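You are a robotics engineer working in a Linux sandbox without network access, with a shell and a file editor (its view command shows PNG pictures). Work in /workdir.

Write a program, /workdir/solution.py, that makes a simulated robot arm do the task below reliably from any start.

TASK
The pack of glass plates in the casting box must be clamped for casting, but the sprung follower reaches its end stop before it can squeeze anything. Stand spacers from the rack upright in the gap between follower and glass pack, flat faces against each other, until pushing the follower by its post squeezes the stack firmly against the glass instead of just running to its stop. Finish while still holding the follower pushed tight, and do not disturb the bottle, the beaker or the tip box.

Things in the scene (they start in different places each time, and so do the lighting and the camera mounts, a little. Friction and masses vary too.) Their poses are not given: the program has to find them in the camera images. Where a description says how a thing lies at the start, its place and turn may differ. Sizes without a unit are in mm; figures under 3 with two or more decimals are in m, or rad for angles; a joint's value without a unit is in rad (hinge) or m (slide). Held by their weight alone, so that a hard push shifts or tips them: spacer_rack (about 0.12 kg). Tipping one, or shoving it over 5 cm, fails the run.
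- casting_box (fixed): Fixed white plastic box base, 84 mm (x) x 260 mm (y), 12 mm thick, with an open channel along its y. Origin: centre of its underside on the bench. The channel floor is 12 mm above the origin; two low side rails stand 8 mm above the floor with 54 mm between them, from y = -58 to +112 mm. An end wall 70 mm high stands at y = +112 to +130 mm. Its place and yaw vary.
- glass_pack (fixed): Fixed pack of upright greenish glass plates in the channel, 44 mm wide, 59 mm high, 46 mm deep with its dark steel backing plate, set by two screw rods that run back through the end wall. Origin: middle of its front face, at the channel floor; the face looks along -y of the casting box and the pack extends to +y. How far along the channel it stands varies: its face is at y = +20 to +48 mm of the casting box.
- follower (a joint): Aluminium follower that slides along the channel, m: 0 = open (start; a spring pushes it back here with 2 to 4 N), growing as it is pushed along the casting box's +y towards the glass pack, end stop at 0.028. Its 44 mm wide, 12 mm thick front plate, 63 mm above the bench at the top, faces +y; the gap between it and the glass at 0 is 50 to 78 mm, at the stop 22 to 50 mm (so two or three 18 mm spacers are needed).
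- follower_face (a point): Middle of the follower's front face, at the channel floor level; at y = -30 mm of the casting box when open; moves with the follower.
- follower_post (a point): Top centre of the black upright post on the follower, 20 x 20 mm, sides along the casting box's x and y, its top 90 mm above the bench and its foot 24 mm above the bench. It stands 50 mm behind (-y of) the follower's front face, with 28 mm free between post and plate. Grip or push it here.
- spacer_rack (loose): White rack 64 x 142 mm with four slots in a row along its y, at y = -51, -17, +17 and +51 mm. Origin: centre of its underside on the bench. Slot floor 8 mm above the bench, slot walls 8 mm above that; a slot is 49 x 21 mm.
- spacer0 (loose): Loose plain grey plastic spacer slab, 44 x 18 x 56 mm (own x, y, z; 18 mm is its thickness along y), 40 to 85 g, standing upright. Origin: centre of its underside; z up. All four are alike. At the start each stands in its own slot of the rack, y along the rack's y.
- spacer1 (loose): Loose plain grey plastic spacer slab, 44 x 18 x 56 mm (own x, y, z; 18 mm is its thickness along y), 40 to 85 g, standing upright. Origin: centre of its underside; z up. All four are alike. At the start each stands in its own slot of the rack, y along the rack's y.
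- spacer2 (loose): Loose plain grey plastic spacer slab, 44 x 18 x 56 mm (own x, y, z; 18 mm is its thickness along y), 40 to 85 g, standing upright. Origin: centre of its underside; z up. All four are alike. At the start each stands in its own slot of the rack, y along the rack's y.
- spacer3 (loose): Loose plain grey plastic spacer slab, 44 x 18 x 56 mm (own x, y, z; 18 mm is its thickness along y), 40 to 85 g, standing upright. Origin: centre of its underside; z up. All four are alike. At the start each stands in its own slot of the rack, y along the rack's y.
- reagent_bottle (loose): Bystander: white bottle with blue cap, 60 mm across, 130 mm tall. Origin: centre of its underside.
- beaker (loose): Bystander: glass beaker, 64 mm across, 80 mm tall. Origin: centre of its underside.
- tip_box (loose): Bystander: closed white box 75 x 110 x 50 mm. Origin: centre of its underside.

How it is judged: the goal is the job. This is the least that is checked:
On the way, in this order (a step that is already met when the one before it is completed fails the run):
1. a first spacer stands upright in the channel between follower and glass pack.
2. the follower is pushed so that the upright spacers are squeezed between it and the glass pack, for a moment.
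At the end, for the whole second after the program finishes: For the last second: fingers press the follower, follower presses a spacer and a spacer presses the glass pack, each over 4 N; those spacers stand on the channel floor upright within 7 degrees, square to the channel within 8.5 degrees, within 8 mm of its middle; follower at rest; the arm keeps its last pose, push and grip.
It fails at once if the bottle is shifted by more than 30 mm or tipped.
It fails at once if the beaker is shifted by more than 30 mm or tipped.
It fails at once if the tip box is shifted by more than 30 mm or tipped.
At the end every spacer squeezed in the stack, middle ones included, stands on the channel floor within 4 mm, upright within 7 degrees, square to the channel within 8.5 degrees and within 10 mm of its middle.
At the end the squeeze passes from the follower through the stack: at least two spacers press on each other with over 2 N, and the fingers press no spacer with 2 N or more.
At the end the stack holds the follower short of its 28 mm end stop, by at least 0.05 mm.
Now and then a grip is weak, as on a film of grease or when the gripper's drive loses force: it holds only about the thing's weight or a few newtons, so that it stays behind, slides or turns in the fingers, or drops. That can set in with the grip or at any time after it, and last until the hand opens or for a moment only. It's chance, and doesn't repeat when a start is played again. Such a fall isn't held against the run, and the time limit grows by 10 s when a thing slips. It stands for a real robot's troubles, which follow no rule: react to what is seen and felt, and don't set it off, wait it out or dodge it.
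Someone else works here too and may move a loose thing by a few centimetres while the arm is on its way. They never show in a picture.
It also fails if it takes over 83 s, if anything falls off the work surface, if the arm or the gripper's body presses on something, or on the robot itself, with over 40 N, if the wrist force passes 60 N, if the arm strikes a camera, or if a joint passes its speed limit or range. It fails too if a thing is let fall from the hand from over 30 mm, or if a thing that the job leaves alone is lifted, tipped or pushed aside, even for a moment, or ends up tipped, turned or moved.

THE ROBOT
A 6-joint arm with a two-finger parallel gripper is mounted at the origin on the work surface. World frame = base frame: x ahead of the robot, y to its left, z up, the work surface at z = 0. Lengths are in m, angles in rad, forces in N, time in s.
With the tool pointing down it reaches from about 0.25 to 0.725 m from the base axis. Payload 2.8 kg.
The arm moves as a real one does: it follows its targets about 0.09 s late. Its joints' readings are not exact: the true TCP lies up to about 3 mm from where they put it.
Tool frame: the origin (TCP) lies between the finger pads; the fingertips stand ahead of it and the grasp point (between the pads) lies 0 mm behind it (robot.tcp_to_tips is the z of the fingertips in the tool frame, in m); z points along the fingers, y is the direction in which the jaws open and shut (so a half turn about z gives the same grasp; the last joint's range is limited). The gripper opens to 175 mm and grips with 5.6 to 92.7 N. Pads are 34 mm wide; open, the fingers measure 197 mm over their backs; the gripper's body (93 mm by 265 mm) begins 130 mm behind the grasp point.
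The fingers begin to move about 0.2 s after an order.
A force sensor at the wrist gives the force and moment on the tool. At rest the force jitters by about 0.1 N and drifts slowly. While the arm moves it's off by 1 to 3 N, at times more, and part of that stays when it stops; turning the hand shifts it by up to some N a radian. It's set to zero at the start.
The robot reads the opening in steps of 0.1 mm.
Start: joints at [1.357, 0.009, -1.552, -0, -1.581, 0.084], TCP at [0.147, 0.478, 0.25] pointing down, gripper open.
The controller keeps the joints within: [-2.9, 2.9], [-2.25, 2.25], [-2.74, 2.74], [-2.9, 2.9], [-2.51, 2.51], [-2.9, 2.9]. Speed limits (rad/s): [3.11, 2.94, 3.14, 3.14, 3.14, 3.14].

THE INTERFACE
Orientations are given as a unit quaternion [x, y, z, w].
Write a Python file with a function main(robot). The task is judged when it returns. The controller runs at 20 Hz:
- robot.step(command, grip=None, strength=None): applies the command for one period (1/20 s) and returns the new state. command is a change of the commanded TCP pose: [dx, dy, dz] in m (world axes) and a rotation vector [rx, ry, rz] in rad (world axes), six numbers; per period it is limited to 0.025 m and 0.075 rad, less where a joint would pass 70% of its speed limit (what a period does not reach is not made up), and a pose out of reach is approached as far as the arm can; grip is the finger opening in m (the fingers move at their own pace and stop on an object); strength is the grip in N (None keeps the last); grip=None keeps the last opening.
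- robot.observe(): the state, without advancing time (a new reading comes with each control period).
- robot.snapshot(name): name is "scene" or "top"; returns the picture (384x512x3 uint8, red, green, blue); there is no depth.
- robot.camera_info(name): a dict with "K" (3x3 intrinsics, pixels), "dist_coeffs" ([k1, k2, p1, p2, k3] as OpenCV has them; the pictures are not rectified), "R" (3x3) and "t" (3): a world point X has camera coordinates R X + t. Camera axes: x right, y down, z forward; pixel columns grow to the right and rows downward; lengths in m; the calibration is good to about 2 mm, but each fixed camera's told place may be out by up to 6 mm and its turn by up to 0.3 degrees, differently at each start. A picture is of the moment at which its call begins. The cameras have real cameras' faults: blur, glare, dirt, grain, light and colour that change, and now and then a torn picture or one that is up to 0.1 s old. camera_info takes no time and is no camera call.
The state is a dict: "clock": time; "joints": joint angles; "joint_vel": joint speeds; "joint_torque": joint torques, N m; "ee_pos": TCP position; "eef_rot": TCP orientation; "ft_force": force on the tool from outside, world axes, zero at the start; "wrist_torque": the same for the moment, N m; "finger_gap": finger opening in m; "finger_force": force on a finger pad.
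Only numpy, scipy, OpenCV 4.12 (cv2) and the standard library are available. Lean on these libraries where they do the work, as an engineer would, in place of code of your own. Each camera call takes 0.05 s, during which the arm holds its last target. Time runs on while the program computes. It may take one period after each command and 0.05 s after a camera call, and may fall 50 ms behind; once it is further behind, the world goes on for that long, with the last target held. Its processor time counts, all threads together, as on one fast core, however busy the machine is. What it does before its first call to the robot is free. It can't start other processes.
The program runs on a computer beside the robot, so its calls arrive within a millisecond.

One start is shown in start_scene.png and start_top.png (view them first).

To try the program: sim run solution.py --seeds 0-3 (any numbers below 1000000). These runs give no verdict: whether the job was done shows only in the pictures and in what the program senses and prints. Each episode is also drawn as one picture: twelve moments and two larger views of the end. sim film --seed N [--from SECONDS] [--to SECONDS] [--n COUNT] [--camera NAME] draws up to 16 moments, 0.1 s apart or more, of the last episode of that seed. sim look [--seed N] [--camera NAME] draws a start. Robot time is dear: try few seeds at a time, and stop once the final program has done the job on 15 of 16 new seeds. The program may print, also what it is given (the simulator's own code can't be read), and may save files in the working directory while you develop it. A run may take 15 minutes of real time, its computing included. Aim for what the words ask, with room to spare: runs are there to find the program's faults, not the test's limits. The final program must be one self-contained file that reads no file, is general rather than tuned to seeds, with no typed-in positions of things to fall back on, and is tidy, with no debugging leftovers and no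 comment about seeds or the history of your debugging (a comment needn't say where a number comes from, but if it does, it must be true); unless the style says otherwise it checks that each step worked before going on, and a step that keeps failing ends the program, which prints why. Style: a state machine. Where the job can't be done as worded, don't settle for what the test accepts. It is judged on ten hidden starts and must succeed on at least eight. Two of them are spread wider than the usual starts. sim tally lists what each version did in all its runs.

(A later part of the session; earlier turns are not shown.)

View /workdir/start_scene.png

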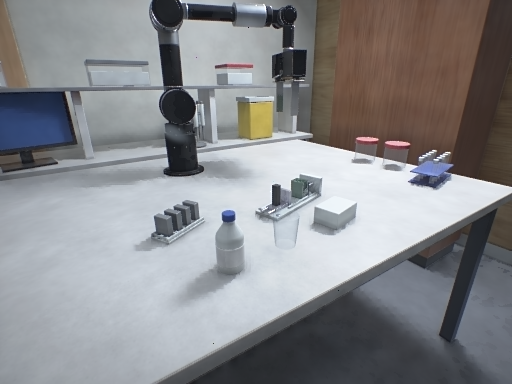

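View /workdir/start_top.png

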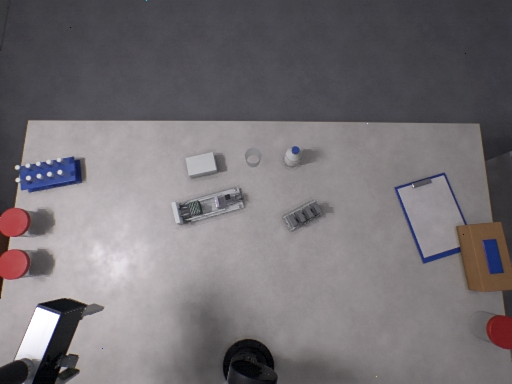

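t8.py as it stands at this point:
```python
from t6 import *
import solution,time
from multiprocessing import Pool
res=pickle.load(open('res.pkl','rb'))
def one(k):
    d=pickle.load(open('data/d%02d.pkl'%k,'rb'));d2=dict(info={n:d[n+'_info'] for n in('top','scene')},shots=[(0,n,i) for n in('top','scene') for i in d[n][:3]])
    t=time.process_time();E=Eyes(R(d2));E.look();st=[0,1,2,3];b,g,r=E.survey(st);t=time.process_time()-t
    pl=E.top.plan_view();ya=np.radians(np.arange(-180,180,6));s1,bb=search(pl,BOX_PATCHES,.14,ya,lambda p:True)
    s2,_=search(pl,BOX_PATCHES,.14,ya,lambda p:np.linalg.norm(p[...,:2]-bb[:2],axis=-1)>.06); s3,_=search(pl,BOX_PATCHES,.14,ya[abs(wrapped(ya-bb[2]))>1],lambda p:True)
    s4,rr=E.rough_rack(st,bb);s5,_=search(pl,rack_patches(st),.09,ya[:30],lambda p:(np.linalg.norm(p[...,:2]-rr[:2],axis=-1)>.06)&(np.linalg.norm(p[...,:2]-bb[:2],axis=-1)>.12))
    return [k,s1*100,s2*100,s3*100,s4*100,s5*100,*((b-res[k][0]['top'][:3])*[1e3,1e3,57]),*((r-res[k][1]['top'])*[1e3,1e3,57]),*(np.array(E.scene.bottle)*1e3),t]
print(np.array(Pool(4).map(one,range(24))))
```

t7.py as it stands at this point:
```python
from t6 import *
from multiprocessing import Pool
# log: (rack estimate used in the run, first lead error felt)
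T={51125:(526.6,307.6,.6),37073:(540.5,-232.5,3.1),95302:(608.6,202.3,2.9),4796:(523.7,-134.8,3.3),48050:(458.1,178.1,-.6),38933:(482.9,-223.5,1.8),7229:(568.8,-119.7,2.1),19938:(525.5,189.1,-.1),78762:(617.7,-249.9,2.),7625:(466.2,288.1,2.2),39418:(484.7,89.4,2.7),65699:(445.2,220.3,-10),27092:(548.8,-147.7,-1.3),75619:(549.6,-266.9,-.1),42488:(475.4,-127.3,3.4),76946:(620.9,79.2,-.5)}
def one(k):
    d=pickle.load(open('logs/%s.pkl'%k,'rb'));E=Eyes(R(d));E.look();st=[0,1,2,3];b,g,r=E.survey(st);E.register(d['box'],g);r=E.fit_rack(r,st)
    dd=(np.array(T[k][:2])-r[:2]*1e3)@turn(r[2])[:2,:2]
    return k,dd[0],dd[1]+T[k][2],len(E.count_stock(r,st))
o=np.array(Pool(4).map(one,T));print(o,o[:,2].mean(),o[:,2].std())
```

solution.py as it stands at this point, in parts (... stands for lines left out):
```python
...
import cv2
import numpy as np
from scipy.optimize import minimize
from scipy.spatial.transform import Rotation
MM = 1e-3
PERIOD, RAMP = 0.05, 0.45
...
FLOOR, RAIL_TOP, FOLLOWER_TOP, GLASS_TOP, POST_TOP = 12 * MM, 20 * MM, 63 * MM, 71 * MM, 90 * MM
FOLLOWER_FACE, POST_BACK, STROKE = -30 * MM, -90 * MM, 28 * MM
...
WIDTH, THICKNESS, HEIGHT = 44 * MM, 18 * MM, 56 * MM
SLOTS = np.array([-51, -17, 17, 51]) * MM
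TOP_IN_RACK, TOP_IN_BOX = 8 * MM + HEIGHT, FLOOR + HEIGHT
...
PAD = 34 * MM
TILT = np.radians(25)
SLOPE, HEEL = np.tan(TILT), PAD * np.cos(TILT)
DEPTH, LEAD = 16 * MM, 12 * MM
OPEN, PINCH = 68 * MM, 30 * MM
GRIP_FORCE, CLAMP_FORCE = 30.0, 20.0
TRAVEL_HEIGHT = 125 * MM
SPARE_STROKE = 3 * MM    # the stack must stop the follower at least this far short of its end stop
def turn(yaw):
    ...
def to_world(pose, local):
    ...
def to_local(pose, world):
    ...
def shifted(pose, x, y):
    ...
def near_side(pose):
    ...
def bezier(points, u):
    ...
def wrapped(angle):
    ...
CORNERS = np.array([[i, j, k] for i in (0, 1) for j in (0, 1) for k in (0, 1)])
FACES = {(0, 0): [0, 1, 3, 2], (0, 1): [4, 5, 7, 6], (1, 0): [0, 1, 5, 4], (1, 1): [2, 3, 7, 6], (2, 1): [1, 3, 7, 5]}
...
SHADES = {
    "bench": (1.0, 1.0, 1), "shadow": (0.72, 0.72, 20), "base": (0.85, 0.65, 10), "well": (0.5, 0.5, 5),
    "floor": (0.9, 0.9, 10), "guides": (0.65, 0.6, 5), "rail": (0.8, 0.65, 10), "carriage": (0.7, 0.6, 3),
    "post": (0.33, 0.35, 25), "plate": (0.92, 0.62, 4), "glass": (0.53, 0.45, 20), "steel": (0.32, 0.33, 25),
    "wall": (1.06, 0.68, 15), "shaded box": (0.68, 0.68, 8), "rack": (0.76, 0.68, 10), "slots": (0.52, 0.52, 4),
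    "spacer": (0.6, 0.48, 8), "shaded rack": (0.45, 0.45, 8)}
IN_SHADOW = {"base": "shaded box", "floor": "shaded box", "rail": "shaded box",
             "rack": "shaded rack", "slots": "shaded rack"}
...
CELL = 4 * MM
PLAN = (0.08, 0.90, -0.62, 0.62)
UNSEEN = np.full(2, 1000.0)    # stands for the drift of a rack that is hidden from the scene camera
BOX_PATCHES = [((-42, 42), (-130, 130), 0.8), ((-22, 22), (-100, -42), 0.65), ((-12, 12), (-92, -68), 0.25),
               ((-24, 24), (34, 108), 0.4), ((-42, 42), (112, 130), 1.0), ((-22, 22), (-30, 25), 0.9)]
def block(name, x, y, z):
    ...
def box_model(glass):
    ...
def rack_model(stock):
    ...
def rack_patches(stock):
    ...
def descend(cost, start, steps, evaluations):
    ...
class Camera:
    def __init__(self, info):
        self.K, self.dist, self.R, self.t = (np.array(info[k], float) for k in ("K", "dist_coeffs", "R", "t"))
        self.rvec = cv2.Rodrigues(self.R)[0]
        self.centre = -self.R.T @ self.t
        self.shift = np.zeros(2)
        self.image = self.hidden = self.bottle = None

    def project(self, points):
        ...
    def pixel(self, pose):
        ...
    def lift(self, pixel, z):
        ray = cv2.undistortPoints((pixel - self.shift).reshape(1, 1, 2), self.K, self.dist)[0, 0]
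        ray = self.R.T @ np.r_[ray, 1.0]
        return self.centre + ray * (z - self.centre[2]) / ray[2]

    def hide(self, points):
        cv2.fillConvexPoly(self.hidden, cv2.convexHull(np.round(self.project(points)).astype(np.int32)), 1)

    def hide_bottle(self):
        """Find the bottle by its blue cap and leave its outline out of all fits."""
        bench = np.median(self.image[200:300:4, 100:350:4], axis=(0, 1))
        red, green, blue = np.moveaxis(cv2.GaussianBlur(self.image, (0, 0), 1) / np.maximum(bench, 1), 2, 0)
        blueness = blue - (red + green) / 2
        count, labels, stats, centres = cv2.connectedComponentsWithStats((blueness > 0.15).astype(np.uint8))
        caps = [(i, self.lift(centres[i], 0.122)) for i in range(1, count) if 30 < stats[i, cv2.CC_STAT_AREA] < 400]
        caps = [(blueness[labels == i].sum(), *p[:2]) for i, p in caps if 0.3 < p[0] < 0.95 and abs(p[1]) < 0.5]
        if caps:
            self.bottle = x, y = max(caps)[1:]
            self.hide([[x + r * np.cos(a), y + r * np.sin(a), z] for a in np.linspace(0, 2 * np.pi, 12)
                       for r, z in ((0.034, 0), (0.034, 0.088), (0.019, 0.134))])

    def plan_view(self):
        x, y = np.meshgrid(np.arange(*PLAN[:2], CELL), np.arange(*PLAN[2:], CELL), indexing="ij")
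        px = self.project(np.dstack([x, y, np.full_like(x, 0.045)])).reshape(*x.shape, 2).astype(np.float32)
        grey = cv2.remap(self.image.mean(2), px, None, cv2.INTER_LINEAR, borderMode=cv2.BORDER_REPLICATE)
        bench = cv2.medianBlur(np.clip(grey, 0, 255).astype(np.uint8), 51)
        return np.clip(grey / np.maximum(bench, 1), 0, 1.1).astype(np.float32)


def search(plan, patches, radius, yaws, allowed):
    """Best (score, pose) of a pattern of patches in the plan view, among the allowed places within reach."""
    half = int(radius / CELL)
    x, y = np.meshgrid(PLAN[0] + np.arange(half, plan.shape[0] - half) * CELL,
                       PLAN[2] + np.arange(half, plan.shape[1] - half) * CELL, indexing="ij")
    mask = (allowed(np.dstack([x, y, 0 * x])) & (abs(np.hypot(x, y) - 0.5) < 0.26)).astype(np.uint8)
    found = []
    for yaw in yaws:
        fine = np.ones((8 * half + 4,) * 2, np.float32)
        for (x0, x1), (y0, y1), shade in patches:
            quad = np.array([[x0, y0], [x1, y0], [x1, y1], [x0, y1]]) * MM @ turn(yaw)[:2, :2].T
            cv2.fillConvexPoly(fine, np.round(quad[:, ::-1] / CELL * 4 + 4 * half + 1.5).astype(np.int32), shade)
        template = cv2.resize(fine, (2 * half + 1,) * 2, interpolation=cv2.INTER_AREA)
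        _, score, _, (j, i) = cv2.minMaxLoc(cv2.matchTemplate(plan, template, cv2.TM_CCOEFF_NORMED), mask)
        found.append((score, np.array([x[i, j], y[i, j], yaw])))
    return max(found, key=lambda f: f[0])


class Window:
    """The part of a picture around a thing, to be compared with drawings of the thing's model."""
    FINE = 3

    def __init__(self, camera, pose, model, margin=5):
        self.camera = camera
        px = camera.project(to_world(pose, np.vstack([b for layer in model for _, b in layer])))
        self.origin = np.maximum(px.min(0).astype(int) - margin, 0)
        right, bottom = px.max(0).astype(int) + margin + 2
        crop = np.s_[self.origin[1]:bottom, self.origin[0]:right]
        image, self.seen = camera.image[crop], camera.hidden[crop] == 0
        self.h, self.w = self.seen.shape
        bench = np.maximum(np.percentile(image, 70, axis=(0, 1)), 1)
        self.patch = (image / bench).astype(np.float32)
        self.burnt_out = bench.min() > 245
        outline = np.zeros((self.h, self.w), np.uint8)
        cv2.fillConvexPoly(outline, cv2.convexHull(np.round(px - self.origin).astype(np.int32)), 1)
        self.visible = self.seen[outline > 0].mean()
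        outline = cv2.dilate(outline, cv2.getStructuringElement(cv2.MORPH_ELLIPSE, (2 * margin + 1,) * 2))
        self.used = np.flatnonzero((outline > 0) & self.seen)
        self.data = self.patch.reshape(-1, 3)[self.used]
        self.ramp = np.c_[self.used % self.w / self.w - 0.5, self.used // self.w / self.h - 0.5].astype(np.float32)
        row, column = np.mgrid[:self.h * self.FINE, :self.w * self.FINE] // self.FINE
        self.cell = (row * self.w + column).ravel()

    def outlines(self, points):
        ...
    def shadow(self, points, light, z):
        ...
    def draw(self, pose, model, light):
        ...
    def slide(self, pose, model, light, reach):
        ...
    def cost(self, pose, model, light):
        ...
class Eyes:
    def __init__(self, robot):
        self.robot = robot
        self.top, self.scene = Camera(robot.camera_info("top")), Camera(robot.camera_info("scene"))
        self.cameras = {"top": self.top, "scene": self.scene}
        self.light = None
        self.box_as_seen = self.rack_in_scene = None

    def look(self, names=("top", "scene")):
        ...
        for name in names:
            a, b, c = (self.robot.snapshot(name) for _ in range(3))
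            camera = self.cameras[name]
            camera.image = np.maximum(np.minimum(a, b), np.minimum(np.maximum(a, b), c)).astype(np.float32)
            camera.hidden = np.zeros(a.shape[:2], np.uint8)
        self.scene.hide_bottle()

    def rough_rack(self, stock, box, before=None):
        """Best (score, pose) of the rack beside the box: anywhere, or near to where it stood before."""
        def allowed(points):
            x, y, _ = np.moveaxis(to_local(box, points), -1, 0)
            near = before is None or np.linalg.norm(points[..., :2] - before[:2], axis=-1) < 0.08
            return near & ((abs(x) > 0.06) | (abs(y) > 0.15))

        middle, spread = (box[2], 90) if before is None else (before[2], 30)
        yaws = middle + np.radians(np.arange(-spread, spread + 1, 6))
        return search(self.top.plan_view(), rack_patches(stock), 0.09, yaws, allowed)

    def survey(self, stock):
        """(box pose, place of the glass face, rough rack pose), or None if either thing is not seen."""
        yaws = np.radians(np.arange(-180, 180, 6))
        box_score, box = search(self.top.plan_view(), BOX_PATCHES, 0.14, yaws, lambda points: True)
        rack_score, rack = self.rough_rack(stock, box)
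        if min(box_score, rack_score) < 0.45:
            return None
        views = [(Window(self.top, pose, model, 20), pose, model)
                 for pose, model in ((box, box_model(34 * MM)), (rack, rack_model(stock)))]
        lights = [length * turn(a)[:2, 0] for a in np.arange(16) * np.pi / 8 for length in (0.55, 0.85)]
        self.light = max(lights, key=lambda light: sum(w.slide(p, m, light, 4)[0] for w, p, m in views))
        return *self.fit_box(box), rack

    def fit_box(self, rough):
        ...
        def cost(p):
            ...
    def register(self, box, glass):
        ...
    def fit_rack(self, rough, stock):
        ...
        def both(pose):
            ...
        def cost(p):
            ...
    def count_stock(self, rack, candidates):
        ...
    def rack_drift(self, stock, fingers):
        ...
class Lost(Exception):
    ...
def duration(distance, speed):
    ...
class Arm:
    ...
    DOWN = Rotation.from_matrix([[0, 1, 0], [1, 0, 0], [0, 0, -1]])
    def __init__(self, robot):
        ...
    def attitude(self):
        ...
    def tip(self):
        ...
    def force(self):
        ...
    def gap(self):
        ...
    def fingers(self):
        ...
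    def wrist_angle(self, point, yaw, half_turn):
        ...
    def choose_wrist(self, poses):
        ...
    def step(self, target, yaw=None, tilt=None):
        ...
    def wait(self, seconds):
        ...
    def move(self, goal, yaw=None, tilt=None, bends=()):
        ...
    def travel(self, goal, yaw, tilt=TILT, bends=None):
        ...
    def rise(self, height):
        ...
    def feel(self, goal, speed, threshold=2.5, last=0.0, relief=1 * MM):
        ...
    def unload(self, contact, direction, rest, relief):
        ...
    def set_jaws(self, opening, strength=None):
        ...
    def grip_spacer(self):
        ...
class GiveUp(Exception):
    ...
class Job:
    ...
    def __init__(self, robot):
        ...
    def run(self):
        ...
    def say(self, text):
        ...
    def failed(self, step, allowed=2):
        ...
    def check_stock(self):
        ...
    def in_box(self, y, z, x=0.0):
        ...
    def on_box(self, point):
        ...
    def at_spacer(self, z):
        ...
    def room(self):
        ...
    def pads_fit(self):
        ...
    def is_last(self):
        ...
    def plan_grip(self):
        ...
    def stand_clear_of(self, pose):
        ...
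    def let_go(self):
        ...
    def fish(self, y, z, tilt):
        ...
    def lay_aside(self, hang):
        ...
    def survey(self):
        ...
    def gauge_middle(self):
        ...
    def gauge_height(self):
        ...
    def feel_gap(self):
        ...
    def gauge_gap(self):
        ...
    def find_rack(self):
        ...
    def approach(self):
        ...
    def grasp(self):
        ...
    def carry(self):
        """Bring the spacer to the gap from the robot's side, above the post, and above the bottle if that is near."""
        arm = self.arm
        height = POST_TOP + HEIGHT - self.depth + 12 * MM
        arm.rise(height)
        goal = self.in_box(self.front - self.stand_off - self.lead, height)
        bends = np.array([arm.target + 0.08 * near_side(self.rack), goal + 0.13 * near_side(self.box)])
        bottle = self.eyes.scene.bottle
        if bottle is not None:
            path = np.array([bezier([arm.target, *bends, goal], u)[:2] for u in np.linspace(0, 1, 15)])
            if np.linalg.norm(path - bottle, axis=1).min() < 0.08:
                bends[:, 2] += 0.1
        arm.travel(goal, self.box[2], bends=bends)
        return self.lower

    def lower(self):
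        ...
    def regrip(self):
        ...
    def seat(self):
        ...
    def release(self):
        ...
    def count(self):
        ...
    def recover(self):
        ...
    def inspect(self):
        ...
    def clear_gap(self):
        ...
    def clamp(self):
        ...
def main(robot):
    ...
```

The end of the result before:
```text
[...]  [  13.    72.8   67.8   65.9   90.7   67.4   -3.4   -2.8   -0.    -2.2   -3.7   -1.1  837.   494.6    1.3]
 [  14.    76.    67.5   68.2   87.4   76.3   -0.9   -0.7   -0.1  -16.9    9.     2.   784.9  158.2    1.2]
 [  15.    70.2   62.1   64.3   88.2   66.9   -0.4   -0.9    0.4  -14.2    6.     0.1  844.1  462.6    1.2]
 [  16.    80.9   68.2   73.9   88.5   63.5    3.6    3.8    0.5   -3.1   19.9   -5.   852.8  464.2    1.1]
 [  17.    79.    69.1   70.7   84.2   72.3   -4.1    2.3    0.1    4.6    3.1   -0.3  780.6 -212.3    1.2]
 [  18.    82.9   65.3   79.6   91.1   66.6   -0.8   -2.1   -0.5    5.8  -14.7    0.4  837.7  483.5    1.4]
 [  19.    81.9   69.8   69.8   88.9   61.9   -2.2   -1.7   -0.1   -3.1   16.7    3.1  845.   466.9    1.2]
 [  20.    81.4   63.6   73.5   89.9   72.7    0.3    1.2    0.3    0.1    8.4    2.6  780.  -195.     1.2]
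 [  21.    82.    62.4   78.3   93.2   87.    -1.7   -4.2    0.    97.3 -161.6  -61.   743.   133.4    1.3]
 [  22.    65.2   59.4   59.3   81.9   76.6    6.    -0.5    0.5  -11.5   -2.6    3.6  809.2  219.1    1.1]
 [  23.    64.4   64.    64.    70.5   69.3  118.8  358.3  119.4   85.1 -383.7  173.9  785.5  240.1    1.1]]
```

```bash
cd /workdir; python3 - <<'E'
s=open('solution.py').read()
def rep(a,b):
    global s
    assert s.count(a)==1,(s.count(a),a); s=s.replace(a,b)
def between(a,b,new):
    global s
    i=s.index(a);j=s.index(b,i); s=s[:i]+new+s[j:]
rep('"""Best (score, pose) of a pattern of patches in the plan view, among the allowed places within reach."""','"""The likeliest few poses of a pattern of patches in the plan view, among the allowed places within reach."""')
between("        _, score, _, (j, i) = cv2.minMaxLoc(cv2.matchTemplate(plan","class Window",'''        scores = cv2.matchTemplate(plan, template, cv2.TM_CCOEFF_NORMED)
        for _ in range(4):
            _, score, _, (j, i) = cv2.minMaxLoc(scores, mask)
            found.append((score, np.array([x[i, j], y[i, j], yaw])))
            cv2.circle(scores, (j, i), 7, -1.0, cv2.FILLED)
    poses = []
    for _, pose in sorted(found, key=lambda f: -f[0]):
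        if all(np.linalg.norm(pose[:2] - p[:2]) > 0.025 or abs(wrapped(pose[2] - p[2])) > 0.25 for p in poses):
            poses.append(pose)
            if len(poses) == 12:
                break
    return poses


''')
between("        self.origin = np.maximum(","        self.h, self.w",'''        self.origin = px.min(0).astype(int) - margin
        right, bottom = px.max(0).astype(int) + margin + 2
        rows, columns = np.arange(self.origin[1], bottom), np.arange(self.origin[0], right)
        crop = np.ix_(rows.clip(0, camera.image.shape[0] - 1), columns.clip(0, camera.image.shape[1] - 1))
        image = camera.image[crop]
        self.seen = (camera.hidden[crop] == 0) & (crop[0] == rows[:, None]) & (crop[1] == columns)
''')
between("    def hide_bottle","    def plan_view",'''    def hide_bottle(self):
        """Take whatever looks like the blue cap for the bottle, and leave its outline out of all fits."""
        bench = np.median(self.image[200:300:4, 100:350:4], axis=(0, 1))
        red, green, blue = np.moveaxis(cv2.GaussianBlur(self.image, (0, 0), 1) / np.maximum(bench, 1), 2, 0)
        _, _, stats, centres = cv2.connectedComponentsWithStats((blue - (red + green) / 2 > 0.15).astype(np.uint8))
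        areas = stats[:, cv2.CC_STAT_AREA]
        caps = [self.lift(centre, 0.122)[:2] for centre in centres[(areas > 30) & (areas < 400)]]
        self.bottles = [cap for cap in caps if cap[0] > 0.3 and np.linalg.norm(cap) < 0.95]
        for x, y in self.bottles:
            self.hide([[x + r * np.cos(a), y + r * np.sin(a), z] for a in np.linspace(0, 2 * np.pi, 12)
                       for r, z in ((0.034, 0), (0.034, 0.088), (0.019, 0.134))])

''')
rep("self.image = self.hidden = self.bottle = None","self.image = self.hidden = None\n        self.bottles = []")
between("        bottle = self.eyes.scene.bottle","        arm.travel(goal",'''        path = np.array([bezier([arm.target, *bends, goal], u)[:2] for u in np.linspace(0, 1, 15)])
        if any(np.linalg.norm(path - bottle, axis=1).min() < 0.08 for bottle in self.eyes.scene.bottles):
            bends[:, 2] += 0.1
''')
rep("        self.light = None\n","        self.light = np.zeros(2)    # the shadow that a point casts per unit of its height\n")
rep("    def rough_rack(",'''    def best_of(self, poses, model):
        """(score, pose) of the candidate at which both cameras see the model best."""
        def score(pose):
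            return np.mean([Window(c, pose, model, 11).slide(pose, model, self.light, 8)[0]
                            for c in (self.top, self.scene)])

        return max(((score(pose), pose) for pose in poses), key=lambda pair: pair[0])

    def rough_rack(''')
rep("        return search(self.top.plan_view(), rack_patches(stock), 0.09, yaws, allowed)","        return self.best_of(search(self.top.plan_view(), rack_patches(stock), 0.09, yaws, allowed), rack_model(stock))")
rep("        box_score, box = search(self.top.plan_view(), BOX_PATCHES, 0.14, yaws, lambda points: True)\n","        poses = search(self.top.plan_view(), BOX_PATCHES, 0.14, yaws, lambda points: True)\n        box_score, box = self.best_of(poses, box_model(34 * MM))\n")
open('solution.py','w').write(s)
s=open('t8.py').read()
between("    pl=E.top","    return",'''    E.light=np.zeros(2);pl=E.top.plan_view();ya=np.radians(np.arange(-180,180,6));P=search(pl,BOX_PATCHES,.14,ya,lambda p:True);m=box_model(.034)
    s1,bb=E.best_of(P,m);s2=E.best_of([p for p in P if np.linalg.norm(p[:2]-bb[:2])>.05 or abs(wrapped(p[2]-bb[2]))>.6],m)[0];s3=[i for i,p in enumerate(P) if p is bb][0]/100
    P=search(pl,rack_patches(st),.09,ya[:30],lambda p:np.linalg.norm(p[...,:2]-bb[:2],axis=-1)>.12);m=rack_model(st)
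    s4,rr=E.best_of(P,m);s5=E.best_of([p for p in P if np.linalg.norm(p[:2]-rr[:2])>.05 or abs(wrapped(2*(p[2]-rr[2])))>1.2],m)[0]
''')
s=s.replace("*(np.array(E.scene.bottle)*1e3)","len(E.scene.bottles)")
open('t8.py','w').write(s)
E
OMP_NUM_THREADS=1 python3 t8.py
```

```text
multiprocessing.pool.RemoteTraceback: 
"""
Traceback (most recent call last):
  File "/workdir/t8.py", line 11, in one
    s4,rr=E.best_of(P,m);s5=E.best_of([p for p in P if np.linalg.norm(p[:2]-rr[:2])>.05 or abs(wrapped(2*(p[2]-rr[2])))>1.2],m)[0]
                            ~~~~~~~~~^^^^^^^^^^^^^^^^^^^^^^^^^^^^^^^^^^^^^^^^^^^^^^^^^^^^^^^^^^^^^^^^^^^^^^^^^^^^^^^^^^^^^^^^^^
  File "/workdir/solution.py", line 304, in best_of
    return max(((score(pose), pose) for pose in poses), key=lambda pair: pair[0])
ValueError: max() iterable argument is empty
"""

The above exception was the direct cause of the following exception:

Traceback (most recent call last):
  File "/workdir/t8.py", line 13, in <module>
    print(np.array(Pool(4).map(one,range(24))))
                   ~~~~~~~~~~~^^^^^^^^^^^^^^^
ValueError: max() iterable argument is empty
```

```bash
cd /workdir; sed -i 's/>1.2\],m)/>1.2] or [np.array([.3,0,0])],m)/; s/>.6\],m)/>.6] or [np.array([.3,0,0])],m)/' t8.py; OMP_NUM_THREADS=1 python3 t8.py
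```

```text
[[  0.   83.8  66.    0.   88.4  84.1  -3.3   0.4   0.6  -0.1  17.6  -0.9   1.    1.5]
 [  1.   71.5  53.7   0.   83.6  69.2   0.3   0.2   0.  -12.2  23.   -2.5   0.    1.4]
 [  2.   74.3  65.5   0.   84.1  82.9   0.   -2.2  -0.1  -2.5  28.6  -1.8   2.    1.6]
 [  3.   83.1  67.1   0.   87.8  66.5  -1.2  -1.8  -0.1   2.4   4.4   4.7   1.    1.4]
 [  4.   76.5  58.5   0.   82.5  65.2   3.3   1.7   0.8 -16.1  -1.9  -0.5   1.    1.7]
 [  5.   70.1  56.5   0.   84.2  71.    0.4  -0.5   0.1   5.4   0.2   1.2   1.    1.5]
 [  6.   79.8  77.1   2.   88.4  47.3   0.3  -1.9  -0.1   5.8  -6.5  -0.    1.    1.4]
 [  7.   66.3  65.7   0.   87.6  53.4  -0.1   0.6   0.    2.3  -8.3   1.5   1.    1.6]
 [  8.   73.   58.5   8.   71.4  70.3   3.2   3.   -0.6  14.   33.7  -8.9   1.    1.5]
 [  9.   79.2  64.    0.   84.7  63.7  -3.   -2.6  -0.1   2.   -6.2   1.    1.    1.5]
 [ 10.   72.9  54.1   0.   81.3  70.   -5.7  -1.6   0.9   7.2  -2.2  -2.    1.    1.6]
 [ 11.   73.4  62.4   0.   88.1  84.7   0.    2.3  -0.3   5.6  16.7   2.1   1.    1.5]
 [ 12.   72.5  56.7   0.   85.7  65.6   0.8   0.1   0.   -7.2 -16.8   1.9   1.    1.6]
 [ 13.   79.9  70.3   0.   87.9  51.5  -2.   -2.   -0.   -2.2  -3.7  -1.1   1.    1.8]
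 [ 14.   74.6  58.5   0.   86.4  72.3  -0.9  -0.7  -0.1 -16.9   9.    2.    1.    1.5]
 [ 15.   69.6  52.3   0.   88.4   5.7  -0.4  -0.9   0.4 -14.2   6.    0.1   1.    1.6]
 [ 16.   77.3  64.4   0.   87.   62.5   3.6   3.8   0.5  -3.1  19.9  -5.    1.    1.6]
 [ 17.   78.9  57.7   0.   75.6  50.7  -4.1   2.3   0.1   4.6   3.1  -0.3   1.    1.5]
 [ 18.   81.3  69.1   0.   90.2  87.9  -0.4  -2.2  -0.4  -2.2  13.3   0.4   1.    1.6]
 [ 19.   74.3  60.1   0.   86.3  58.3  -2.2  -1.7  -0.1  -3.1  16.7   3.1   1.    1.5]
 [ 20.   76.9  61.2   7.   86.5  48.8   0.4   0.9   0.4   0.1   8.4   2.6   1.    1.5]
 [ 21.   80.5  68.2   0.   79.2  62.    0.6  -4.5   0.3 -10.7  -9.6  -1.3   1.    1.6]
 [ 22.   72.7  58.9   0.   81.9  43.5   6.   -0.5   0.5 -11.5  -2.6   3.6   1.    1.5]
 [ 23.   62.7  58.1   1.   82.6  74.9   1.6   3.4  -0.  -22.9   8.3   0.7   1.    1.9]]
```

```bash
cd /workdir; python3 - <<'E'
s=open('solution.py').read()
def rep(a,b):
    global s
    assert s.count(a)==1,(s.count(a),a); s=s.replace(a,b)
def between(a,b,new):
    global s
    i=s.index(a);j=s.index(b,i); s=s[:i]+new+s[j:]
between("    def best_of(","    def rough_rack(",'''    def best_of(self, poses, models):
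        """(score, pose) of the candidate near which both cameras best see one of the models."""
        trials = []
        for pose in poses:
            top = Window(self.top, pose, models[0], 10)
            for model in models:
                top_score, seen = top.slide(pose, model, self.light, 6)
                scene_score, _ = Window(self.scene, seen, model, 10).slide(seen, model, self.light, 6)
                trials.append(((top_score + scene_score) / 2, seen))
        return max(trials, key=lambda trial: trial[0])

''')
rep("        return self.best_of(search(self.top.plan_view(), rack_patches(stock), 0.09, yaws, allowed), rack_model(stock))","        poses = search(self.top.plan_view(), rack_patches(stock), 0.09, yaws, allowed)\n        return self.best_of(poses, [rack_model(stock)])")
rep("self.best_of(poses, box_model(34 * MM))","self.best_of(poses, [box_model(glass * MM) for glass in (24, 34, 44)])")
open('solution.py','w').write(s)
s=open('t8.py').read()
s=s.replace("m=box_model(.034)","m=[box_model(g) for g in(.024,.034,.044)]").replace("m=rack_model(st)","m=[rack_model(st)]").replace("s3=[i for i,p in enumerate(P) if p is bb][0]/100","s3=E.best_of([bb+[0,0,np.pi]],m)[0]").replace(">.05 or",">.07 or")
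s=s.replace("b,g,r=E.survey(st);","b,g,r=E.survey(st);E.register(res[k][0]['top'][:3],g);r=E.fit_rack(r,st);")
open('t8.py','w').write(s)
E
OMP_NUM_THREADS=1 python3 t8.py; OMP_NUM_THREADS=1 python3 t7.py
```

```text
[[ 0.  84.  66.4 66.6 88.1  4.  -3.5  0.7  0.3  0.5 -0.8 -0.8  1.   2.5]
 [ 1.  74.1 55.2 54.9 83.6 70.   0.3  0.1 -0.  -1.   1.1 -0.3  0.   2.4]
 [ 2.  76.5 66.2 58.6 84.4 67.1 -0.3 -2.1  0.2  1.   0.2  0.3  2.   2.8]
 [ 3.  83.3 66.9 66.8 88.4 68.4 -2.4 -1.2  0.1 -0.9 -1.   0.5  1.   3.2]
 [ 4.  76.8 59.2 59.4 83.  67.   1.1  3.7  0.7  0.4 -0.9 -0.3  1.   2.8]
 [ 5.  74.2 57.  56.8 84.2 72.4  0.7 -0.2  0.   0.8  0.2 -0.5  1.   3.1]
 [ 6.  80.7 65.7 63.2 88.3 56.2 -0.9 -1.1 -0.   0.2  0.9  0.1  1.   2.6]
 [ 7.  71.9 67.1 55.9 87.5 51.7  0.7  0.5 -0.6 -1.1 -0.7 -0.6  1.   3.1]
 [ 8.  74.6 58.1 57.4 72.3 17.   0.8  2.7 -0.2  1.8  1.  -1.2  1.   2.9]
 [ 9.  79.6 64.9 60.1 84.1  6.4 -3.  -2.6 -0.1  0.   0.1  0.   1.   2.7]
 [10.  73.5 62.  55.8 81.9 65.8 -5.5 -1.3  1.1  4.4  0.5 -2.9  1.   3.4]
 [11.  74.1 65.7 59.6 88.2 58.1  0.9  1.8  0.1  0.4  0.4  1.2  1.   2.9]
 [12.  75.5 59.  56.6 86.2 -9.1  0.8  0.1  0.  -1.4  0.2 -0.1  1.   2.7]
 [13.  81.4 59.5 59.4 88.3  7.9 -2.2 -1.9  0.3 -0.1  1.2  0.2  1.   3.1]
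 [14.  76.3 58.  57.2 86.9 73.1 -0.7 -0.8 -0.3  0.   0.3  0.   1.   2.8]
 [15.  74.8 53.9 52.7 88.9 -6.4 -0.6 -1.   0.2  0.2  0.   0.7  1.   3.1]
 [16.  79.7 64.7 64.4 87.8 64.2  3.3  4.2  0.2  1.5  1.6 -0.6  1.   2.7]
 [17.  78.7 59.1 59.2 75.4 49.  -4.3  2.6  0.1  2.8 -0.6 -0.   1.   3. ]
 [18.  83.1 70.8 70.8 90.7 60.5 -0.8 -2.1 -0.5  0.7 -0.  -0.3  1.   3.3]
 [19.  78.8 61.6 61.1 87.6 -1.1 -2.4 -2.  -0.1  0.6 -1.3 -0.2  1.   3.5]
 [20.  76.4 61.7 61.9 87.  39.3  0.3  1.2  0.3 -1.1  0.7 -0.   1.   2.8]
 [21.  83.3 69.5 69.7 79.8 60.2 -0.4 -4.8  0.3 -1.2 -0.8  0.8  1.   2.9]
 [22.  72.6 60.6 51.3 82.5 41.   5.5 -0.2  0.2 -1.5  0.7  0.4  1.   2.9]
 [23.  64.6 58.8 45.9 83.8 15.2  1.5  4.1  0.  -1.2 -0.2  0.2  1.   2.9]]
[[51125.     -0.5    -0.      4. ]
 [37073.      0.2     4.2     4. ]
 [95302.      0.4     3.2     4. ]
 [ 4796.     -1.3     2.4     4. ]
 [48050.      0.     -0.3     4. ]
 [38933.     -0.2     2.3     4. ]
 [ 7229.     -0.5     3.      4. ]
 [19938.     -1.3    -0.7     4. ]
 [78762.     -0.4     2.5     4. ]
 [ 7625.      1.4     2.4     4. ]
 [39418.     -0.4     2.5     4. ]
 [65699.     -0.8     0.2     4. ]
 [27092.      0.4    -1.4     4. ]
 [75619.      0.3     1.5     4. ]
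 [42488.     -0.      3.9     4. ]
 [76946.      0.3     0.7     4. ]] 1.6462388536013501 1.641775173468189
```

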